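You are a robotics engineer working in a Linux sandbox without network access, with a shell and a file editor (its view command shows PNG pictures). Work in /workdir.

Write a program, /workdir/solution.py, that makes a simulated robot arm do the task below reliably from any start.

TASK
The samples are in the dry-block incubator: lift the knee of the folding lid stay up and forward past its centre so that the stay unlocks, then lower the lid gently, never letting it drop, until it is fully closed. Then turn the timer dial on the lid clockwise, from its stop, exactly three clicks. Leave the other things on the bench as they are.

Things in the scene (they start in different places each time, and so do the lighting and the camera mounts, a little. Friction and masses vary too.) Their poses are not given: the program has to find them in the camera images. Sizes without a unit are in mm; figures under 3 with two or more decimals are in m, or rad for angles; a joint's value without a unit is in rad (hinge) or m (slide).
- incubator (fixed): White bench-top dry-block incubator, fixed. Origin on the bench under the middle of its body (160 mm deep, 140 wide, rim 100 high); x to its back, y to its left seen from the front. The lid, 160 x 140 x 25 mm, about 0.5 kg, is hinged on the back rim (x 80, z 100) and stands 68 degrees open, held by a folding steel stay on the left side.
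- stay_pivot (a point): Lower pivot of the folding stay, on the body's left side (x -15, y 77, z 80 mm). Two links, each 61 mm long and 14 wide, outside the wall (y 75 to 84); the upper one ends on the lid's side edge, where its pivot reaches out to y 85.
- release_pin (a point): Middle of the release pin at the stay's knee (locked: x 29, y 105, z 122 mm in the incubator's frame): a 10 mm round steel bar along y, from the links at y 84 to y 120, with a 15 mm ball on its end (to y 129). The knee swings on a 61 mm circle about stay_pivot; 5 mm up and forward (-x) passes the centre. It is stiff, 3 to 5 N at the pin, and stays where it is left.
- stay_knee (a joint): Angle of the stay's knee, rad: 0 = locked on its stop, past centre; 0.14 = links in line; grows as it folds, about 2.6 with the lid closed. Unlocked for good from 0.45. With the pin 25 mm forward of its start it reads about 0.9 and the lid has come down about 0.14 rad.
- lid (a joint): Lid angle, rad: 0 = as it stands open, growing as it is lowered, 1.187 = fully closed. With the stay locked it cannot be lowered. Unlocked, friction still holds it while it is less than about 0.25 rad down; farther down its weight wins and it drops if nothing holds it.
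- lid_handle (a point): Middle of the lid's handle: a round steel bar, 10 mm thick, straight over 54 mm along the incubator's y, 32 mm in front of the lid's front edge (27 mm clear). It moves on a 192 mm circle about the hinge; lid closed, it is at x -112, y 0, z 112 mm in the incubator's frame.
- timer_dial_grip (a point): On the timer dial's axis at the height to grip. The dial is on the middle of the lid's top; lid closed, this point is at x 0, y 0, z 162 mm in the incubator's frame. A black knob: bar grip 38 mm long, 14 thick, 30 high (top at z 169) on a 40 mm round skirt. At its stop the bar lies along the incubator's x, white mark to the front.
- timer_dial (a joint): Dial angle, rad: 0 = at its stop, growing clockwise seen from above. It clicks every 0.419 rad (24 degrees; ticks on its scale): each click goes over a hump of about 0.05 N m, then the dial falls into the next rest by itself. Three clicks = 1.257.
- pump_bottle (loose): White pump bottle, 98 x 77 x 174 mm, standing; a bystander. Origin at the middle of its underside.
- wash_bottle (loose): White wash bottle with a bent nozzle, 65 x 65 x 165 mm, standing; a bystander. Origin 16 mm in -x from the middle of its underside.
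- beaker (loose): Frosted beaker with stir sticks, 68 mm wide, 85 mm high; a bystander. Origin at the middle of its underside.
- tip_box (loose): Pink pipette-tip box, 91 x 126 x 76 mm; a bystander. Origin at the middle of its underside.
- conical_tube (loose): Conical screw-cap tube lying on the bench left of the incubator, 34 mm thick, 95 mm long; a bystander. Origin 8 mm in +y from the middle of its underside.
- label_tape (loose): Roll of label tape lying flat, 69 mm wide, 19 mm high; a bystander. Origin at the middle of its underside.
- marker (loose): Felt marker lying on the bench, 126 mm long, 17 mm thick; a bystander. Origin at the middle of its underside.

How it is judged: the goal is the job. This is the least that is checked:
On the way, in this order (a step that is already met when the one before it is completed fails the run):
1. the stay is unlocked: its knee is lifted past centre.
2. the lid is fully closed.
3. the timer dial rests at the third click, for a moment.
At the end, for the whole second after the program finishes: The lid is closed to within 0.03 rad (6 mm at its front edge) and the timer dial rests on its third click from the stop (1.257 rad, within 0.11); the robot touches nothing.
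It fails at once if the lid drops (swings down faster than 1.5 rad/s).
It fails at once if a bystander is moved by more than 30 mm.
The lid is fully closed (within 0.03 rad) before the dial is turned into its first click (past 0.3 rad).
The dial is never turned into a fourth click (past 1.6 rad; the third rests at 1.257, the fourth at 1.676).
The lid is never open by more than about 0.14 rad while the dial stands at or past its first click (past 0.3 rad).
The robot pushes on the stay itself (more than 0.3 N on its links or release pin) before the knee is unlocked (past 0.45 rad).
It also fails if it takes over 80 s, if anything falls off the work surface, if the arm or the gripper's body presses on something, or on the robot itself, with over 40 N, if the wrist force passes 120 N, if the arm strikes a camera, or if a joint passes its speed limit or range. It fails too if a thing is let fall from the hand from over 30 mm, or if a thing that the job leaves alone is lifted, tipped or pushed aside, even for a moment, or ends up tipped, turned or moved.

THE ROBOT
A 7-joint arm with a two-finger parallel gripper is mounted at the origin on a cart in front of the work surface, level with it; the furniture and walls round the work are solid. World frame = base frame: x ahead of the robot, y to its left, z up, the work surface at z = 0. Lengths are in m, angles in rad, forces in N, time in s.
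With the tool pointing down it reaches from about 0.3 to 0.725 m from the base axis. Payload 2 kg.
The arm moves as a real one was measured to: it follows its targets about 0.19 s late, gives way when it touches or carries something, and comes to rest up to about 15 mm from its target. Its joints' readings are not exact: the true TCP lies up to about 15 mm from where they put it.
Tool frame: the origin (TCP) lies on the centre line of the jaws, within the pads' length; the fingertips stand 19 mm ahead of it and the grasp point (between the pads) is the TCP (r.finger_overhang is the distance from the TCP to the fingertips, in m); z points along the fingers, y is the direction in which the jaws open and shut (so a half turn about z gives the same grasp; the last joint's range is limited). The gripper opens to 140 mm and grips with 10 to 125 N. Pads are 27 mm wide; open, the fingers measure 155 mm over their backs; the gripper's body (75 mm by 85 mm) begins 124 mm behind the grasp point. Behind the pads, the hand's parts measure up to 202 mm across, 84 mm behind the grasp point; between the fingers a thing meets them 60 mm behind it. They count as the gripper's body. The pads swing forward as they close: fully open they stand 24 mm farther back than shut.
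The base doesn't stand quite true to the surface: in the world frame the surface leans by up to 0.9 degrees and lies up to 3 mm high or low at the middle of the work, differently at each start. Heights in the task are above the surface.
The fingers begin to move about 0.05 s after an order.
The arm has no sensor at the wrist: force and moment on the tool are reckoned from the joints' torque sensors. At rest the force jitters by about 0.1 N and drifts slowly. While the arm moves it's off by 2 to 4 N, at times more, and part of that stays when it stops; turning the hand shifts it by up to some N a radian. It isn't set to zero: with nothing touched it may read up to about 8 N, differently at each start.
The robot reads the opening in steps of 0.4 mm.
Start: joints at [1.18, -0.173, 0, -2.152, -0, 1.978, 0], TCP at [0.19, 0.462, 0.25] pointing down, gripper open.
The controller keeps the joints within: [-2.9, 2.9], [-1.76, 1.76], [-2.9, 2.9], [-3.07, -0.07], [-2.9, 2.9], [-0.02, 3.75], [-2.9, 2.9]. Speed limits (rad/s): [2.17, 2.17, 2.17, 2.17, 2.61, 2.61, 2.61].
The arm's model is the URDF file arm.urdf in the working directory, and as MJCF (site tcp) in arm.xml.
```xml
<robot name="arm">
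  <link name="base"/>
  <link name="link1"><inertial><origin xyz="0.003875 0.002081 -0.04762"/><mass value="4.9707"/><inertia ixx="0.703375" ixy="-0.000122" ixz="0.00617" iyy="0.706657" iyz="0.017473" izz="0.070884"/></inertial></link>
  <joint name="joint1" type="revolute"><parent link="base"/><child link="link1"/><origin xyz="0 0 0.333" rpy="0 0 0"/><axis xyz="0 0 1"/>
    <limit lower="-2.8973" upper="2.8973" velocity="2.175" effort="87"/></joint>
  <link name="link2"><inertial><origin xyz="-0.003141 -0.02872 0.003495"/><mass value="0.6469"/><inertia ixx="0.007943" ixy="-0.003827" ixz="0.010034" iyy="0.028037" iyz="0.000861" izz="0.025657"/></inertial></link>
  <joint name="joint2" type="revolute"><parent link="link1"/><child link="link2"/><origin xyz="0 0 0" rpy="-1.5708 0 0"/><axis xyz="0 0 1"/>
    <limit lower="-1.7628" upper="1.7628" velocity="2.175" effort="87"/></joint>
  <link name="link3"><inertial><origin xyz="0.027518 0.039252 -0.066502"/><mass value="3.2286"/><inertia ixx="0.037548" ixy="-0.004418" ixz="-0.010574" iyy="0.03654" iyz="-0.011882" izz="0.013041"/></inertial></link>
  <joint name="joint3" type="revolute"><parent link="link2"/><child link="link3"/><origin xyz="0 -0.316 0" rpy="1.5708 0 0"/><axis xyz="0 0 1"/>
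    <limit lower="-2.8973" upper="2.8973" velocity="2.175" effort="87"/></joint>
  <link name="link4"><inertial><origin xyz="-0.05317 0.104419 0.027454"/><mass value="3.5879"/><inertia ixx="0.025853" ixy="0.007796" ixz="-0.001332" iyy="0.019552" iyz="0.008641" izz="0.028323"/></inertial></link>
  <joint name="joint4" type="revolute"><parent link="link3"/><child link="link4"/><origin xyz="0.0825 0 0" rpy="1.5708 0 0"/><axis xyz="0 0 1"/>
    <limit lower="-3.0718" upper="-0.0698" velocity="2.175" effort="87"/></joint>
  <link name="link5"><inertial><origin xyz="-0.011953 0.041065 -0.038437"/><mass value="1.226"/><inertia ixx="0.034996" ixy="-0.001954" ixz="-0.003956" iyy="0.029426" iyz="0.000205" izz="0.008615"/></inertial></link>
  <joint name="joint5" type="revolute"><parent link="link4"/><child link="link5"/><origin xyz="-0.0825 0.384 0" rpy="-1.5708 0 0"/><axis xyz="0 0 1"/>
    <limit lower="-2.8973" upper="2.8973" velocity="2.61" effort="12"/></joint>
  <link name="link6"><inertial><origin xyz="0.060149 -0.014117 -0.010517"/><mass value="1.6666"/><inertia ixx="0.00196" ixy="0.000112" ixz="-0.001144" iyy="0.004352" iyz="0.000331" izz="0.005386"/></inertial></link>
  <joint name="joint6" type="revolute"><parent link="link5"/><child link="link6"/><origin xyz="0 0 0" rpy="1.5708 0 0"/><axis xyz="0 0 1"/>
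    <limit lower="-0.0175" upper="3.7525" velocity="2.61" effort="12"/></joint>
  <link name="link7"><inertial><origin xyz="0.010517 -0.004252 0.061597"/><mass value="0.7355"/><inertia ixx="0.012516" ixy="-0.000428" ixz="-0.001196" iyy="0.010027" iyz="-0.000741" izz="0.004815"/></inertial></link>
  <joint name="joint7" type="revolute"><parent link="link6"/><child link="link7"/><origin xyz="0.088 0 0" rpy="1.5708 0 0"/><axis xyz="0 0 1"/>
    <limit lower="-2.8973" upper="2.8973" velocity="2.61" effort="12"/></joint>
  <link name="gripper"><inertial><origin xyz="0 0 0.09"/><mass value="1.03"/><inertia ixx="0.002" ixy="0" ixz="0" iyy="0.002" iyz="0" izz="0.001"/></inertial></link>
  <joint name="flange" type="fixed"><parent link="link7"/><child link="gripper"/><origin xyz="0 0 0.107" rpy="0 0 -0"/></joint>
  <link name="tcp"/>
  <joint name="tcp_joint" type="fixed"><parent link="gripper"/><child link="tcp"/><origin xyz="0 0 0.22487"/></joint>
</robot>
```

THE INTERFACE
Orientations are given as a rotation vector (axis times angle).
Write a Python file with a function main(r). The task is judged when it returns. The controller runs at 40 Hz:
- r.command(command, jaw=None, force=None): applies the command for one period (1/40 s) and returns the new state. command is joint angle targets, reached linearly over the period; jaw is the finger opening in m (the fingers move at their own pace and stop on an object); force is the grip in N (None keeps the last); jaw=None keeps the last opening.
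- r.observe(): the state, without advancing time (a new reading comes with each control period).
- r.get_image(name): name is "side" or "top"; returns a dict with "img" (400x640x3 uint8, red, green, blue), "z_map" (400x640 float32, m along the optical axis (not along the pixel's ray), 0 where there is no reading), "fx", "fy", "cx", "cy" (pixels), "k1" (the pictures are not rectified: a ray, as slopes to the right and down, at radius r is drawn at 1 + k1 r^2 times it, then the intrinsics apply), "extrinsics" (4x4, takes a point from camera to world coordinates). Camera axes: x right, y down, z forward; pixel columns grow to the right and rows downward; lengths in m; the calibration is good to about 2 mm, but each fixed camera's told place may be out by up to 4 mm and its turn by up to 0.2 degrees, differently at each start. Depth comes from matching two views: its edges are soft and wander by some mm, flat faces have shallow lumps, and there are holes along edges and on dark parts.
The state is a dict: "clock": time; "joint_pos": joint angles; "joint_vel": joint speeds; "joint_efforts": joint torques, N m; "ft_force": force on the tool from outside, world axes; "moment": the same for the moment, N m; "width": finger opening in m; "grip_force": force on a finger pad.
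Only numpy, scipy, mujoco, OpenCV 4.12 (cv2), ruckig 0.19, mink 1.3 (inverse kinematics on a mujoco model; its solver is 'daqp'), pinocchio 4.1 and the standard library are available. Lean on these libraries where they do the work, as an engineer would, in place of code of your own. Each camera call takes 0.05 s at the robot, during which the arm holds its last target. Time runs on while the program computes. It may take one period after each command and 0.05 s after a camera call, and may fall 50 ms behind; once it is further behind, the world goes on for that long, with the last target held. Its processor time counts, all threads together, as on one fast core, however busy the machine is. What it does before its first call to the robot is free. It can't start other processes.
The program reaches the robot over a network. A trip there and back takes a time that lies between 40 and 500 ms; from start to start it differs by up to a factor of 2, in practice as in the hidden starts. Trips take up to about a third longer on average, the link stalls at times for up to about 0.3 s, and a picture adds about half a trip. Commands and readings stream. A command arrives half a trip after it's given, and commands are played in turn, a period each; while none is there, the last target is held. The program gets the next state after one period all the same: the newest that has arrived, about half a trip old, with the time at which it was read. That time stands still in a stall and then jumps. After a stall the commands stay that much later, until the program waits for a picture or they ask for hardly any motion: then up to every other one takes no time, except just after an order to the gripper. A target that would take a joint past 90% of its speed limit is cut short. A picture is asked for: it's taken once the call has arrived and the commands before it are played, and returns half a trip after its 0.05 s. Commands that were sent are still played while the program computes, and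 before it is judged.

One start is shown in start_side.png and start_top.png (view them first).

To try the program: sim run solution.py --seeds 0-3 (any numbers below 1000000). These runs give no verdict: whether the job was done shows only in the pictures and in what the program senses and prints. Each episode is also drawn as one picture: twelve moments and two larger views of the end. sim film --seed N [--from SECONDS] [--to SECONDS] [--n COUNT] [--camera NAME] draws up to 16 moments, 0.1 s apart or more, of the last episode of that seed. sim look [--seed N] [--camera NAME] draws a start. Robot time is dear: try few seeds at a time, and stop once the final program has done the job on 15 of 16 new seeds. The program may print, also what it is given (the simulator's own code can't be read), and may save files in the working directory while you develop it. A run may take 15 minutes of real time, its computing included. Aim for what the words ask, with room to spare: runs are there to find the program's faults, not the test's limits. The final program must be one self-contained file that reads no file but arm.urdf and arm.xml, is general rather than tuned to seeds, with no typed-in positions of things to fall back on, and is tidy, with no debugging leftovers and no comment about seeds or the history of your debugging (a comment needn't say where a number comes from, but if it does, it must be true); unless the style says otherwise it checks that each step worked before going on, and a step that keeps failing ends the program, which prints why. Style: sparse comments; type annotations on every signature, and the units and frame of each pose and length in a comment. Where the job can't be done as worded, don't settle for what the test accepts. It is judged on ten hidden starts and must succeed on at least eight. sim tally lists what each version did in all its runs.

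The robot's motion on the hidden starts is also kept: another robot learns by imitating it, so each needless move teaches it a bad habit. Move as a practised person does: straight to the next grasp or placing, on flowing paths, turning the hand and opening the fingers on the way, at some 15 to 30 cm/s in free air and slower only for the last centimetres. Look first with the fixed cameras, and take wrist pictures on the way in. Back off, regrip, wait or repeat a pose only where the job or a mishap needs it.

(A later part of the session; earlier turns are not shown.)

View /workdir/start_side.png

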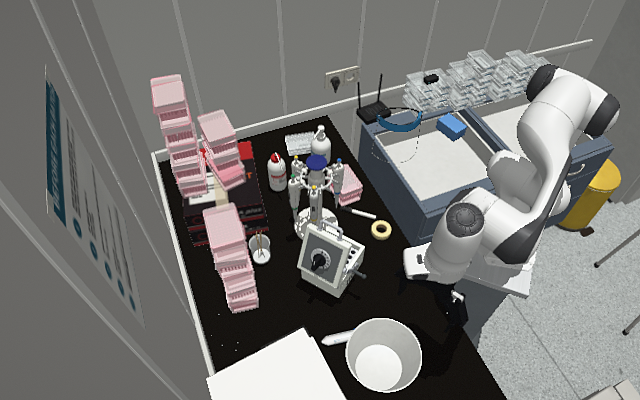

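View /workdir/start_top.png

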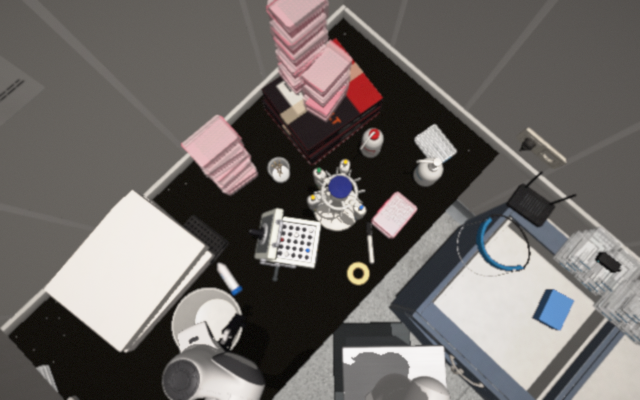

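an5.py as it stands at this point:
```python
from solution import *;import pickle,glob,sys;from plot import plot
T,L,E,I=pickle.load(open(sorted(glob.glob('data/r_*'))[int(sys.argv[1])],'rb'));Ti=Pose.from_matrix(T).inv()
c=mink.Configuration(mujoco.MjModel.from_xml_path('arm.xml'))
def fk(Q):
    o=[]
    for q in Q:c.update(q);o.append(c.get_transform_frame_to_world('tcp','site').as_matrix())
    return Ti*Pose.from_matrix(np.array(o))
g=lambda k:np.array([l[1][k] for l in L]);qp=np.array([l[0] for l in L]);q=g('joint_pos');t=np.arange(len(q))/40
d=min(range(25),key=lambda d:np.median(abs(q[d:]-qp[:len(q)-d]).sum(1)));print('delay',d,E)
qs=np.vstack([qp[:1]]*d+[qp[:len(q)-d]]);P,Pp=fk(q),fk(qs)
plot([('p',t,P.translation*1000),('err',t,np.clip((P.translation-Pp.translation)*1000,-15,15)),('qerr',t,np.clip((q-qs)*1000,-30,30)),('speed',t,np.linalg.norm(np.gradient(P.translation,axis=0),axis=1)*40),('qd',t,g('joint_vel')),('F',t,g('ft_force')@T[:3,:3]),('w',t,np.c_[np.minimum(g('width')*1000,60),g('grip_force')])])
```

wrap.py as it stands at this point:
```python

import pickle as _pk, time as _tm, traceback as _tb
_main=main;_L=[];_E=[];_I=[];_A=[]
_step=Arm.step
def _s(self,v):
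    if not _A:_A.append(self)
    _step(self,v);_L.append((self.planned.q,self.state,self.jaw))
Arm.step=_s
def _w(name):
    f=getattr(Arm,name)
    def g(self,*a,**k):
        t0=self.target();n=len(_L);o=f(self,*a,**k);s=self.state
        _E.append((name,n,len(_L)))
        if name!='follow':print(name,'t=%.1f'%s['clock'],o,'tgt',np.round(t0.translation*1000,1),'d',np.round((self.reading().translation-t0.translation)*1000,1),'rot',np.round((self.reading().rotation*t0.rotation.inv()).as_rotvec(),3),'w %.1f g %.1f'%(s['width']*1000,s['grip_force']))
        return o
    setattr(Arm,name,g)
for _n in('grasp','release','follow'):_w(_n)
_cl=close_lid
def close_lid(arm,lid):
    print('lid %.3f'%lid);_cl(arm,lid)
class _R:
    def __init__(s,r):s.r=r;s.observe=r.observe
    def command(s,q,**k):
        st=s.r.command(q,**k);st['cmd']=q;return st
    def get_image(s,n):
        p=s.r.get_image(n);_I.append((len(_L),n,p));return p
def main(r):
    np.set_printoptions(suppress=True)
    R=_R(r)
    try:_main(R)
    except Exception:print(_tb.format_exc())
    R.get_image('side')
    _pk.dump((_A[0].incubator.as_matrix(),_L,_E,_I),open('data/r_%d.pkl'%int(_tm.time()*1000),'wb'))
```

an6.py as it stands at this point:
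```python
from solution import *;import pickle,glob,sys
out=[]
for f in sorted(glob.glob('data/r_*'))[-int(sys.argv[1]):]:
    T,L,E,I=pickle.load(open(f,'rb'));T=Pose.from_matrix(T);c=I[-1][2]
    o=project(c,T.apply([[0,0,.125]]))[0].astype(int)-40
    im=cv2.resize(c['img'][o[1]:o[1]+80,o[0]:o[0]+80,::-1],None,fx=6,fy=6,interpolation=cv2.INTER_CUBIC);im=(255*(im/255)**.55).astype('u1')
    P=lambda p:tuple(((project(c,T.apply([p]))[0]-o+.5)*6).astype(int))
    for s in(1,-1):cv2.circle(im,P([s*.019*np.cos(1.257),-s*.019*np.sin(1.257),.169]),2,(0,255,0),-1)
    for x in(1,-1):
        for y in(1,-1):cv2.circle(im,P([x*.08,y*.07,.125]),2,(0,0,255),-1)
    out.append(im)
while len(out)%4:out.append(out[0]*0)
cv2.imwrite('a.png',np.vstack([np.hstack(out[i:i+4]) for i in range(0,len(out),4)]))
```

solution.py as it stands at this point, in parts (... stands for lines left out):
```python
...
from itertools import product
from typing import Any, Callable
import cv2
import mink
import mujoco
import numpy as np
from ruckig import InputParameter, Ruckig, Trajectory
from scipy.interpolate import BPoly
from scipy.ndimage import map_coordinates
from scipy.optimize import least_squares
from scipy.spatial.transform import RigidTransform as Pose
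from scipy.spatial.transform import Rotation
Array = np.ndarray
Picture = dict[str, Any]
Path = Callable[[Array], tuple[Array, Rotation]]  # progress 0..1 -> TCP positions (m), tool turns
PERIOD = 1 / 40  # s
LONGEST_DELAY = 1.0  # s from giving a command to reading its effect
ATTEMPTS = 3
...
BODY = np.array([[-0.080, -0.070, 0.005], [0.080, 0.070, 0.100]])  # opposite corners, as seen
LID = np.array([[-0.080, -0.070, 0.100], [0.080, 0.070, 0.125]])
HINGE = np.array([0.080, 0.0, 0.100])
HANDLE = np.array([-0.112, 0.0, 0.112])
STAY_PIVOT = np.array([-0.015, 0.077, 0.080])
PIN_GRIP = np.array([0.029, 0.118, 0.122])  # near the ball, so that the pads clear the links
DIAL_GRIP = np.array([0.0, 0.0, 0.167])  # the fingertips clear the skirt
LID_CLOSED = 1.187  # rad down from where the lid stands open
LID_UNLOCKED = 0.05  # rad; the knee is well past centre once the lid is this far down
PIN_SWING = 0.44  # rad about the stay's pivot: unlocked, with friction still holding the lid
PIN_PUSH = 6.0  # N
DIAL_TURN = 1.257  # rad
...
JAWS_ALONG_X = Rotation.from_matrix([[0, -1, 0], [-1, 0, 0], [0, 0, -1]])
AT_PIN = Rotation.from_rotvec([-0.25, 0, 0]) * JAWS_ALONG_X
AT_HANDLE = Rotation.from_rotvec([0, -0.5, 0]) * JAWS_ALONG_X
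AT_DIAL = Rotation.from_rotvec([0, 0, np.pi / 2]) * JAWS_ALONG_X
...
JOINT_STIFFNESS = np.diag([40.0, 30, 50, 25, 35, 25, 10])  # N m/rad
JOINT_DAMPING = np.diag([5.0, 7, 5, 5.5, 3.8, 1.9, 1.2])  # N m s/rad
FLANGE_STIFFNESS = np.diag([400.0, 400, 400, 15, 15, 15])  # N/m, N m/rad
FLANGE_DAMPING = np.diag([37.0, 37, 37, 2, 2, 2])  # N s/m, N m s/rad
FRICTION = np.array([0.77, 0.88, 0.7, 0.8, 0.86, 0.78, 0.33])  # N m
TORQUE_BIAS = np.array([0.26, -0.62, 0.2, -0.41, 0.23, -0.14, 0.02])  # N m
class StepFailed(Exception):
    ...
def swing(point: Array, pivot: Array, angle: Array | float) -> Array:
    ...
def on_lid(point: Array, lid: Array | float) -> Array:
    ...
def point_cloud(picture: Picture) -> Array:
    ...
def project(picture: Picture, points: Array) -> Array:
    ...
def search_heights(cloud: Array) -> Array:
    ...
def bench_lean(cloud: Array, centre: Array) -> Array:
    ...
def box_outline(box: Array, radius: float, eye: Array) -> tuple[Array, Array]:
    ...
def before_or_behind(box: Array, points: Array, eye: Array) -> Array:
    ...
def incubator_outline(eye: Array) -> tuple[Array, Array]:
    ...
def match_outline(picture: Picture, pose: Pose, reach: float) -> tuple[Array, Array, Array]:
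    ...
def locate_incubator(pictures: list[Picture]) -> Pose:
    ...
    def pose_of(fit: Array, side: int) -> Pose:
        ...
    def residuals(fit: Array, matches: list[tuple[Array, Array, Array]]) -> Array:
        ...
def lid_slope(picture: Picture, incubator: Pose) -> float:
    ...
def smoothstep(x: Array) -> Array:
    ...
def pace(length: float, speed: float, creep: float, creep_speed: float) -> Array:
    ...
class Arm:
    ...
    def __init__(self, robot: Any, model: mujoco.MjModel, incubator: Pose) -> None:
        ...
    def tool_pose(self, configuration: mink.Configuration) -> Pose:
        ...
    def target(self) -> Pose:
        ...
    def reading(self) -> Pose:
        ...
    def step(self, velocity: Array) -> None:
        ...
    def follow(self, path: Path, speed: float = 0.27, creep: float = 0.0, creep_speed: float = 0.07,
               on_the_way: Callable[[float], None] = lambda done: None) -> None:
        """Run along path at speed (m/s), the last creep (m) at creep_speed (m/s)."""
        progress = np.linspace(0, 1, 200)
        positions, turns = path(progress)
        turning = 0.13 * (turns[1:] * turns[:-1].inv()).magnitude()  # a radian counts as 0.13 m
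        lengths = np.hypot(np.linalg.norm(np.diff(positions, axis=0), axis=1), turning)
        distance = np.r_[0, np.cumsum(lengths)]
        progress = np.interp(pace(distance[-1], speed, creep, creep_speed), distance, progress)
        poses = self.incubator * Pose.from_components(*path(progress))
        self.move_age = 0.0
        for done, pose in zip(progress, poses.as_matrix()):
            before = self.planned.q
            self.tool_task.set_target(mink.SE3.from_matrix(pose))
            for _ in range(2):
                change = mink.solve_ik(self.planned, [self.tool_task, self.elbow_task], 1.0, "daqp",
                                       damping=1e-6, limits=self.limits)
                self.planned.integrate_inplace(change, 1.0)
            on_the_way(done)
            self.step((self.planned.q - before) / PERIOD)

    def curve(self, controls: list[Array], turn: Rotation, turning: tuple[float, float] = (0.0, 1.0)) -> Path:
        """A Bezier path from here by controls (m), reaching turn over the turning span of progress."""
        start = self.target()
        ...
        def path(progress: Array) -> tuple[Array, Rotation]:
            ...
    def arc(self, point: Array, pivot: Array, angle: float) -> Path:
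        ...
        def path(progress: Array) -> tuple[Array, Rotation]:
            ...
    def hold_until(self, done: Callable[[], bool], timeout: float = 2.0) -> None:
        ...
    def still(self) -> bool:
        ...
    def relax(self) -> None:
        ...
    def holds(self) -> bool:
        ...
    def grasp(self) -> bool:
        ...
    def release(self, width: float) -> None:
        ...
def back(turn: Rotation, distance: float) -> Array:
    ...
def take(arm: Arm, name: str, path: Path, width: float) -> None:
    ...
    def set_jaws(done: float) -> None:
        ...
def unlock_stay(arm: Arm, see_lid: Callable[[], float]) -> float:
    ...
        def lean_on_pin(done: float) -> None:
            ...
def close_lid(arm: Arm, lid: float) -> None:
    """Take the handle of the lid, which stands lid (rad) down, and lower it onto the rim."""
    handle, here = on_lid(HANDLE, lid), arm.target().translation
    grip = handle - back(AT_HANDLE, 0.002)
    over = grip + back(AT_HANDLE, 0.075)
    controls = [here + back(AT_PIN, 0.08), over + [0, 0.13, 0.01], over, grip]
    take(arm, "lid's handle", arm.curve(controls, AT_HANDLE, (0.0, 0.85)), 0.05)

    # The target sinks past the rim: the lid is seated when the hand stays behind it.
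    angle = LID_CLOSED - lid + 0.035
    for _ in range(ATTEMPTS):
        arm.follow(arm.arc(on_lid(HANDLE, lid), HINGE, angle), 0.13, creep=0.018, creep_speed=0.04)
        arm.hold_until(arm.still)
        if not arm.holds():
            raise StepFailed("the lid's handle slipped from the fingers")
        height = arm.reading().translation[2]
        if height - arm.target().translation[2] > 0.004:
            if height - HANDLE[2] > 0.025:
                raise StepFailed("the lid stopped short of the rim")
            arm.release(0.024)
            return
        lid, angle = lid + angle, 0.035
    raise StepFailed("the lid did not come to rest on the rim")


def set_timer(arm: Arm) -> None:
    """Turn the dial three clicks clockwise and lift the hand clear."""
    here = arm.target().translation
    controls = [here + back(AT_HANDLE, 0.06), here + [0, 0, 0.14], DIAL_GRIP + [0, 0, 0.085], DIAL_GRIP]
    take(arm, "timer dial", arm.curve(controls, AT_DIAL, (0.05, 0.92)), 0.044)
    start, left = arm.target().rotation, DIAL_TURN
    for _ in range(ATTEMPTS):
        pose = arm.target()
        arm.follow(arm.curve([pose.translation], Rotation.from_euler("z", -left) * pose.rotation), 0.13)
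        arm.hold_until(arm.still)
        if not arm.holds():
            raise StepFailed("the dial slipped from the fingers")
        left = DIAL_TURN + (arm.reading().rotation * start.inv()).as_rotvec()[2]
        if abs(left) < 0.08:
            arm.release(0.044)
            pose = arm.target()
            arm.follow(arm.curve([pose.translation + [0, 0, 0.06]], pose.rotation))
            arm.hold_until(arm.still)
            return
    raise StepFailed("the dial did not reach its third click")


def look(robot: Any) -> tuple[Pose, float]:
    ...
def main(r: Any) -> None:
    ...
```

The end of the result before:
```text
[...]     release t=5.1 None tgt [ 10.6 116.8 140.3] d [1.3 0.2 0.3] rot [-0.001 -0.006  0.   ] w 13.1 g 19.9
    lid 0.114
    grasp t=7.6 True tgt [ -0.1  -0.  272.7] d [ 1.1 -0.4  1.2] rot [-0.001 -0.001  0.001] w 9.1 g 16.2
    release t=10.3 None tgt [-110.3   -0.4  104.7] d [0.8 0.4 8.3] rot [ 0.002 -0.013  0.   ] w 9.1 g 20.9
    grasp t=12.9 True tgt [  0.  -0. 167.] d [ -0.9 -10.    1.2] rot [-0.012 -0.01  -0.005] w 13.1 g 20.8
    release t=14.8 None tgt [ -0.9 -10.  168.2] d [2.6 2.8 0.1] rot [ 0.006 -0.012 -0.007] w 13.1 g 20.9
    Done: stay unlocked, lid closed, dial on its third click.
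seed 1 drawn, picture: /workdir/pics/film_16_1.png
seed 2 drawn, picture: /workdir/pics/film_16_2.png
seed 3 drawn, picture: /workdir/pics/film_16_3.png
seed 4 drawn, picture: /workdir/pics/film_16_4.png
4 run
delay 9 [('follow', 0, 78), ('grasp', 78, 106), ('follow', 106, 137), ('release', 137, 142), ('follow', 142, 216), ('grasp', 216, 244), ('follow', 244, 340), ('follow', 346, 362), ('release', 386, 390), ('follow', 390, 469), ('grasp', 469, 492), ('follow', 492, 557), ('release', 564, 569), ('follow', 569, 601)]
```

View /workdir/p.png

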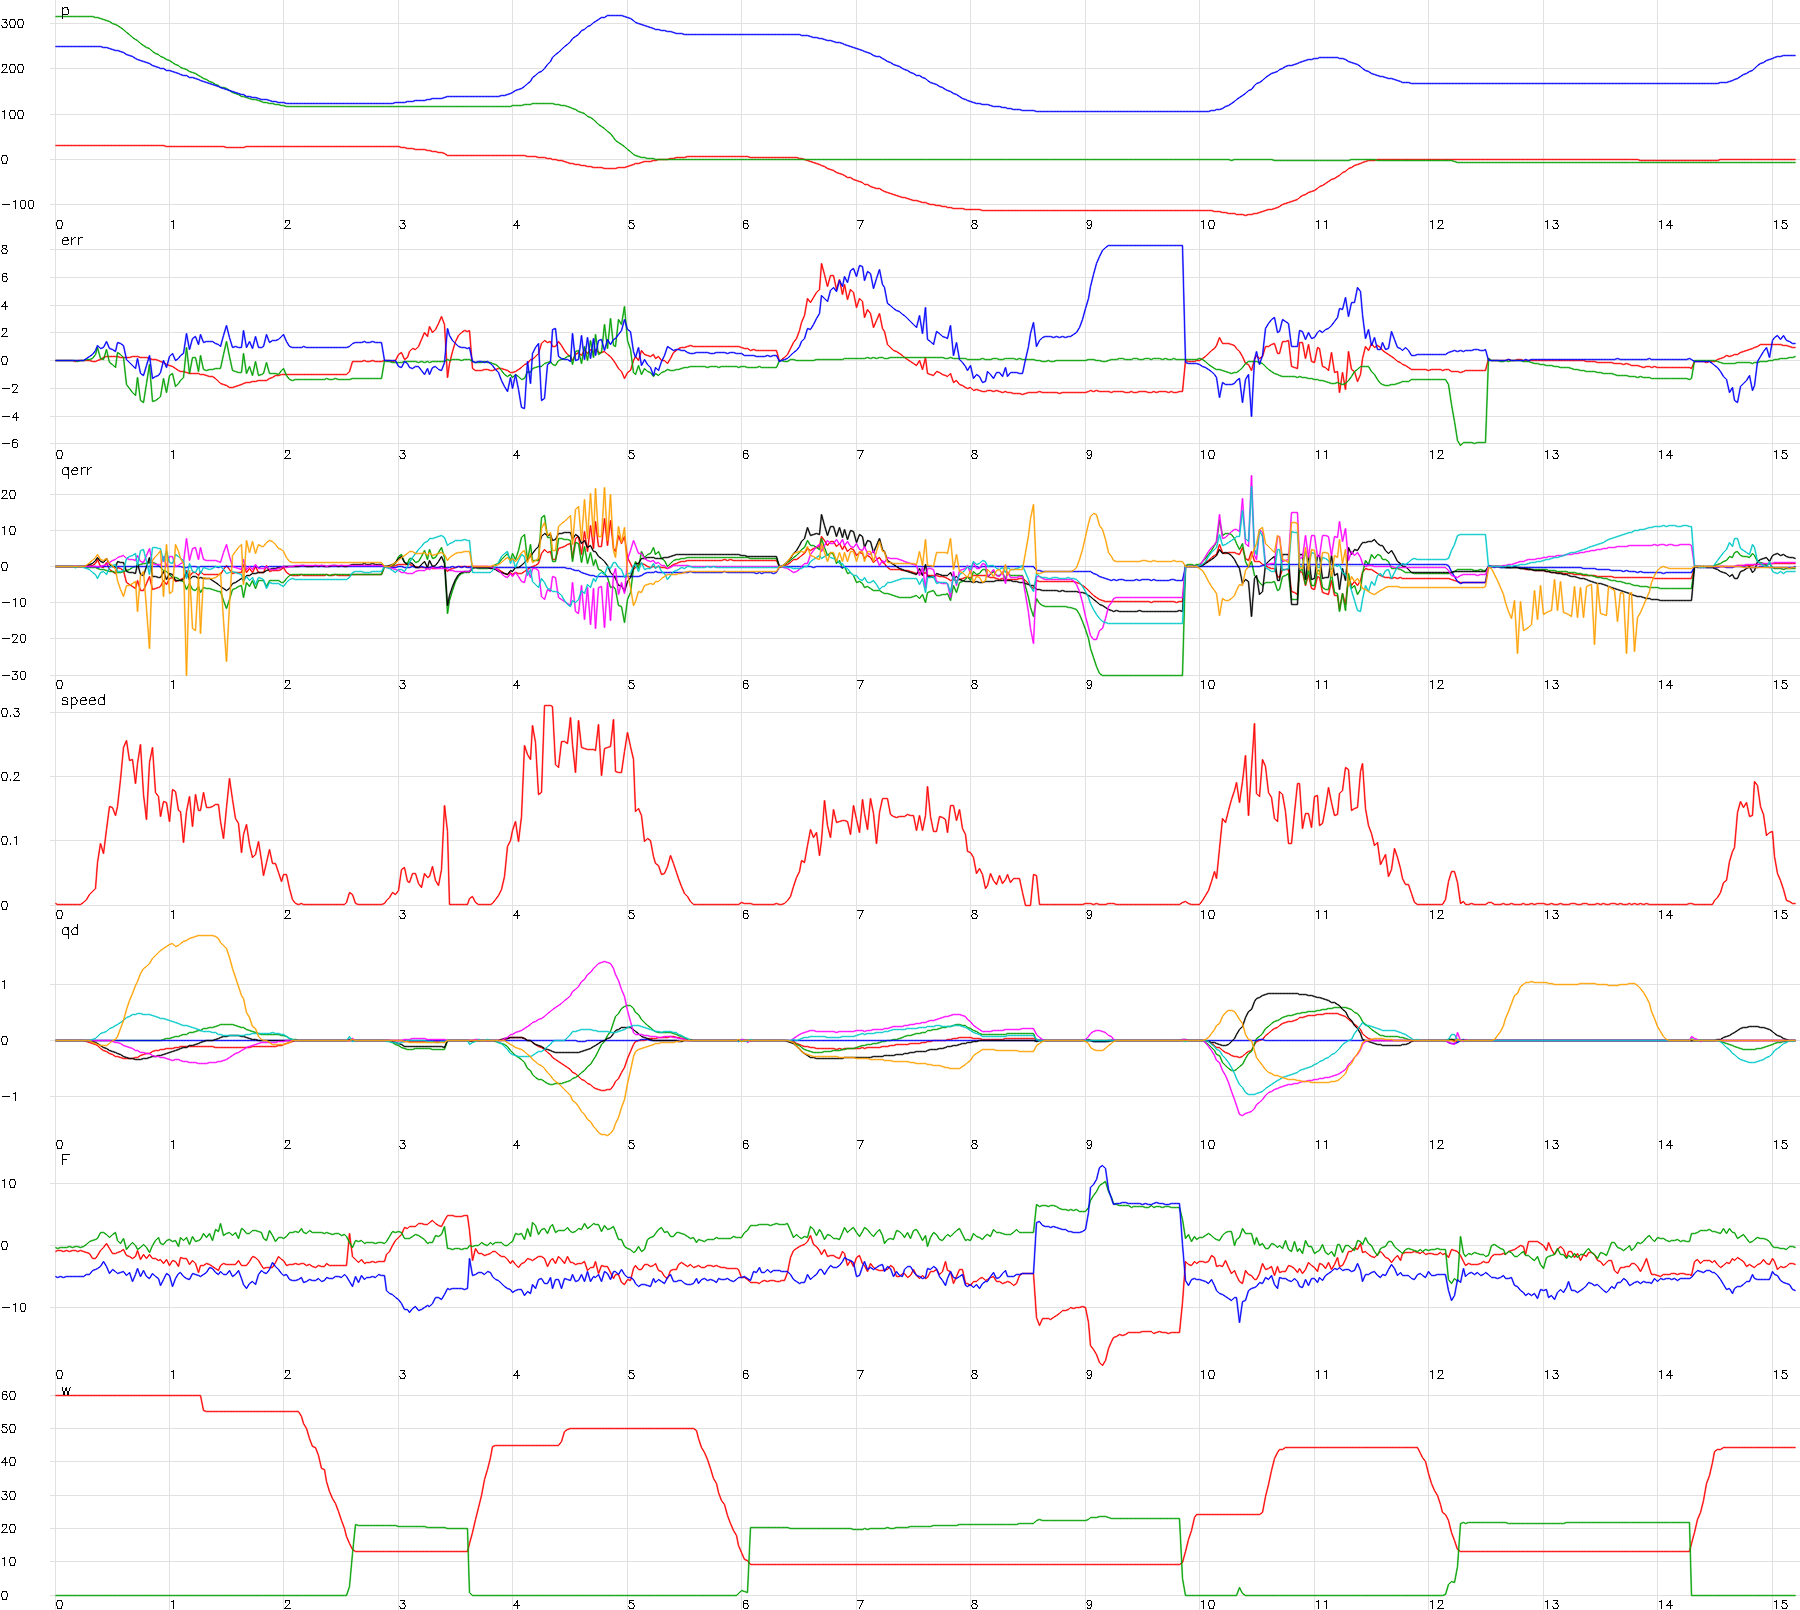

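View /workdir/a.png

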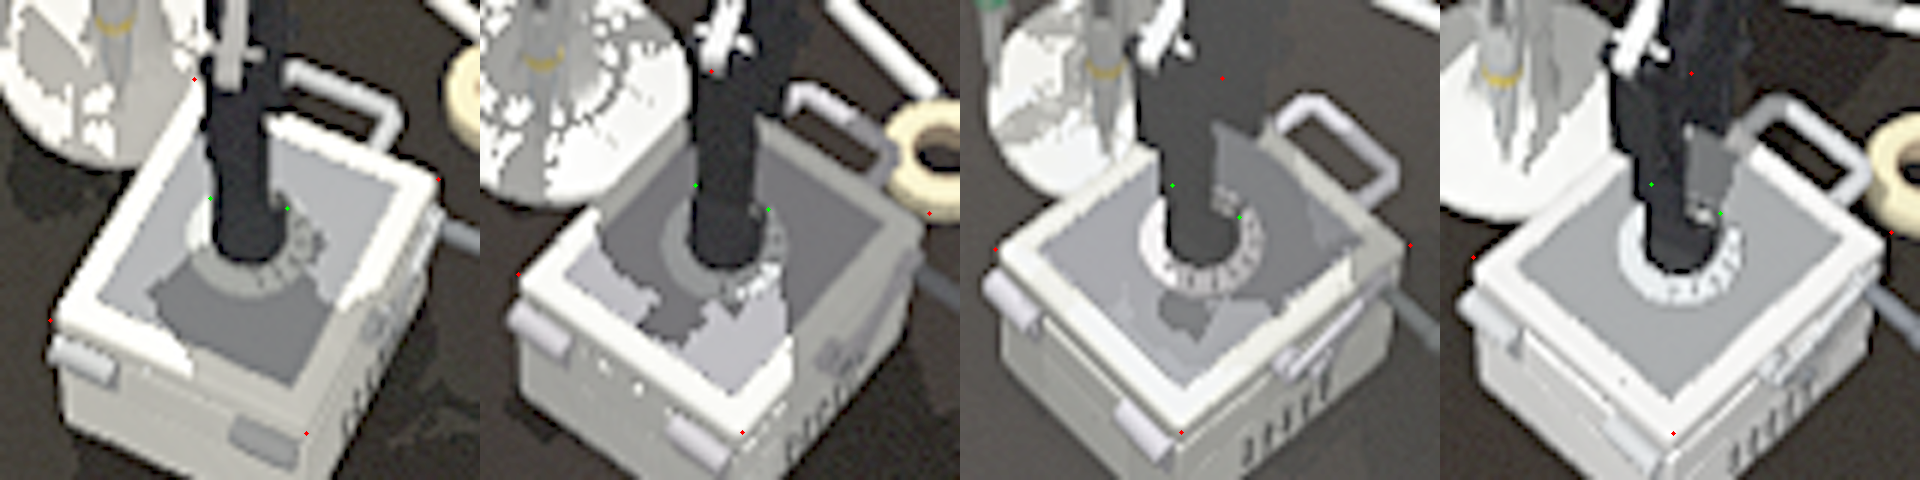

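```bash
cd /workdir; python - <<'E'
s=open('solution.py').read()
def R(a,b):
    global s
    assert s.count(a)==1,a
    s=s.replace(a,b)
R('''lambda done: None) -> None:
        """Run along path at speed (m/s), the last creep (m) at creep_speed (m/s)."""''','''lambda done: None,
               until: Callable[[], bool] = lambda: False) -> float:
        """Run along path at speed (m/s), the last creep (m) at creep_speed; returns the progress made."""''')
R("""            self.step((self.planned.q - before) / PERIOD)
""","""            self.step((self.planned.q - before) / PERIOD)
            if until():
                return float(done)
        return 1.0
""")
a=s.index("    # The target sinks");b=s.index("    raise StepFailed(\"the lid did not come")
s=s[:a]+'''    up_the_fingers = arm.incubator.rotation.apply(back(AT_HANDLE, 1.0))
    unloaded = arm.state["ft_force"]

    def height() -> float:  # m above the closed lid's handle
        return arm.reading().translation[2] - HANDLE[2]

    def pressing(force: float) -> bool:  # force in N
        return height() < 0.02 and (arm.state["ft_force"] - unloaded) @ up_the_fingers > force

    # The bar rolls a little between the pads, so the path runs on past the rim until that is felt.
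    angle = LID_CLOSED - lid + 0.08
    for _ in range(ATTEMPTS):
        lid += angle * arm.follow(arm.arc(on_lid(HANDLE, lid), HINGE, angle), 0.14, creep=0.024,
                                  creep_speed=0.03, until=lambda: pressing(7.0))
        arm.hold_until(arm.still)
        if not arm.holds():
            raise StepFailed("the lid's handle slipped from the fingers")
        if pressing(4.0) and (arm.reading().translation - arm.target().translation)[2] > 0.002:
            arm.release(0.026)
            return
        angle = max(LID_CLOSED - lid, 0.0) + 0.05
'''+s[b:]
R("[here + back(AT_HANDLE, 0.06), here + [0, 0, 0.14], DIAL_GRIP + [0, 0, 0.085], DIAL_GRIP]","[here + back(AT_HANDLE, 0.06), here + back(AT_HANDLE, 0.11) + [0.02, 0, 0.02],\n                DIAL_GRIP + [0, 0, 0.095], DIAL_GRIP]")
R("(0.05, 0.92)), 0.044","(0.12, 0.92)), 0.044")
open('solution.py','w').write(s)
s=open('wrap.py').read()
R("    R.get_image('side')\n","""    a=_A[0];p=a.target();a.jaw_goal=0.
    a.follow(a.curve([p.translation+[0,.13,.03]],p.rotation));R.get_image('side');R.get_image('top')
    if PROBE:
        a.follow(a.curve([p.translation+[0,0,.01],p.translation-[0,0,.015]],p.rotation));a.hold_until(a.still);f=a.state['ft_force'][2]
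        a.follow(a.curve([p.translation-[0,0,.06]],p.rotation),.02,until=lambda:a.state['ft_force'][2]-f>5);a.hold_until(a.still)
        print('touch: reading minus true z %.1f'%(a.reading().translation[2]*1000-188),a.state['ft_force'][2]-f)
""")
open('wrap.py','w').write(s)
s=open('an6.py').read()
R("T=Pose.from_matrix(T);c=I[-1][2]\n","T=Pose.from_matrix(T);c=I[-1][2]\n");s=s.replace("-40\n","-32\n").replace("+80","+64").replace("fx=6,fy=6","fx=7,fy=7").replace("*6)","*7)")
R("    for x in(1,-1):\n","    for k in(2,4):cv2.circle(im,P([-.019*np.cos(k*.419),.019*np.sin(k*.419),.169]),1,(0,255,255),-1)\n    for x in(1,-1):\n")
open('an6.py','w').write(s)
E
(cat solution.py wrap.py; echo PROBE=True) > dev.py; sim run dev.py --seeds 5-8; python an5.py -1; python an6.py 4
```

View /workdir/p.png

View /workdir/a.png

```text
seed 5: ran (22.03 s, 0.88 s of it while the program computed)
  peaks (forces smoothed over 0.04 s; joint_speed as a share of its limit): {'wrist_N': 20.75, 'joint_speed': 0.73}
  printed:
    grasp t=3.8 True tgt [ 29. 118. 122.] d [ 2.9 -0.6  3.1] rot [-0.002 -0.01  -0.   ] w 12.8 g 21.6
    release t=5.2 None tgt [  9.8 117.4 139.8] d [0.7 0.2 0.7] rot [-0.    -0.005 -0.001] w 12.8 g 20.4
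    lid 0.099
    grasp t=7.7 True tgt [  2.4  -0.  273.8] d [ 0.6 -0.6  0.2] rot [-0.001 -0.001  0.001] w 9.1 g 20.4
    release t=10.5 None tgt [-110.8   -0.6   99.6] d [-0.3  1.   7. ] rot [ 0.001 -0.011  0.001] w 9.1 g 22.1
    grasp t=13.2 True tgt [ -0.  -0. 167.] d [-0.8 -9.2  1.1] rot [-0.013 -0.01  -0.006] w 13.1 g 21.5
    release t=15.1 None tgt [ -0.8  -9.2 168.1] d [1.8 1.7 0. ] rot [ 0.005 -0.011 -0.008] w 13.1 g 21.6
    Done: stay unlocked, lid closed, dial on its third click.
    touch: reading minus true z 3.0 5.979576174351288
seed 6: ran (23.7 s, 0.77 s of it while the program computed)
  peaks (forces smoothed over 0.04 s; joint_speed as a share of its limit): {'wrist_N': 27.43, 'joint_speed': 0.7}
  printed:
    grasp t=3.8 True tgt [ 29. 118. 122.] d [ 1.8 -0.9  2.4] rot [-0.002 -0.007 -0.002] w 13.1 g 21.0
    release t=5.2 None tgt [  8.8 117.1 139.1] d [1.7 0.1 0.5] rot [-0.    -0.007 -0.001] w 13.1 g 20.0
    lid 0.109
    grasp t=7.8 True tgt [  0.7  -0.  273.1] d [ 1.  -0.5  0.5] rot [-0.001 -0.001  0.001] w 9.1 g 15.9
    release t=11.6 None tgt [-110.3   -0.5   90.9] d [-0.9  1.4 15.8] rot [ 0.001 -0.024  0.001] w 9.1 g 22.7
    grasp t=14.4 True tgt [ -0.   0. 167.] d [-0.6 -8.2  1. ] rot [-0.011 -0.01  -0.005] w 13.1 g 20.9
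    release t=16.5 None tgt [ -0.6  -8.2 168. ] d [0.6 0.1 0. ] rot [ 0.004 -0.011 -0.009] w 13.1 g 21.0
    Done: stay unlocked, lid closed, dial on its third click.
    touch: reading minus true z 5.5 4.024561091782564
seed 7: ran (23.24 s, 1.3 s of it while the program computed)
  peaks (forces smoothed over 0.04 s; joint_speed as a share of its limit): {'wrist_N': 22.58, 'joint_speed': 0.73}
  printed:
    grasp t=4.3 True tgt [ 29. 118. 122.] d [ 2.3 -1.2  2.8] rot [-0.001 -0.009 -0.002] w 13.1 g 16.6
    release t=5.6 None tgt [  9.2 116.8 139.5] d [1.2 0.2 0.8] rot [-0.001 -0.006 -0.001] w 12.8 g 20.3
    lid 0.101
    grasp t=8.2 True tgt [  2.2  -0.  273.7] d [ 0.8 -0.5  0.8] rot [-0.001 -0.001  0.001] w 9.1 g 19.8
    release t=11.1 None tgt [-110.6   -0.5   99.4] d [-0.5  0.8  8.1] rot [ 0.    -0.013  0.   ] w 9.1 g 21.9
    grasp t=14.0 True tgt [ -0.   0. 167.] d [-0.9 -8.5  1.1] rot [-0.01  -0.009 -0.005] w 13.1 g 21.4
    release t=16.2 None tgt [ -0.9  -8.5 168.1] d [1.3 1.2 0. ] rot [ 0.005 -0.011 -0.008] w 13.1 g 21.5
    Done: stay unlocked, lid closed, dial on its third click.
    touch: reading minus true z 4.3 3.0290060971934
seed 8: ran (22.05 s, 0.51 s of it while the program computed)
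  peaks (forces smoothed over 0.04 s; joint_speed as a share of its limit): {'wrist_N': 16.55, 'joint_speed': 0.72}
  printed:
    grasp t=3.6 True tgt [ 29. 118. 122.] d [ 6.5 -1.3  4.9] rot [-0.004 -0.016 -0.   ] w 12.8 g 21.5
    release t=5.1 None tgt [ 13.4 116.7 141.7] d [0.6 0.1 0.7] rot [-0.    -0.005 -0.002] w 12.8 g 20.3
    lid 0.116
    grasp t=7.6 True tgt [ -0.5   0.  272.5] d [ 0.9 -0.6  0.7] rot [-0.001 -0.001  0.001] w 9.1 g 20.2
    release t=10.3 None tgt [-110.5   -0.6  103.9] d [1.7 0.7 7.4] rot [ 0.001 -0.011  0.001] w 9.1 g 20.7
    grasp t=13.1 True tgt [  0.  -0. 167.] d [-1.1 -8.4  1. ] rot [-0.012 -0.01  -0.005] w 13.1 g 21.6
    release t=15.2 None tgt [ -1.1  -8.4 168. ] d [4.6 5.5 0.1] rot [ 0.006 -0.012 -0.005] w 13.1 g 21.5
    Done: stay unlocked, lid closed, dial on its third click.
    touch: reading minus true z 4.7 2.5538591541044666
seed 5 drawn, picture: /workdir/pics/film_20_5.png
seed 6 drawn, picture: /workdir/pics/film_20_6.png
seed 7 drawn, picture: /workdir/pics/film_20_7.png
seed 8 drawn, picture: /workdir/pics/film_20_8.png
4 run
delay 9 [('follow', 0, 74), ('grasp', 74, 110), ('follow', 110, 141), ('release', 141, 146), ('follow', 146, 220), ('grasp', 220, 247), ('follow', 247, 337), ('release', 349, 354), ('follow', 354, 434), ('grasp', 434, 466), ('follow', 466, 531), ('release', 546, 551), ('follow', 551, 583), ('follow', 591, 634), ('follow', 634, 678), ('follow', 685, 740)]
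```

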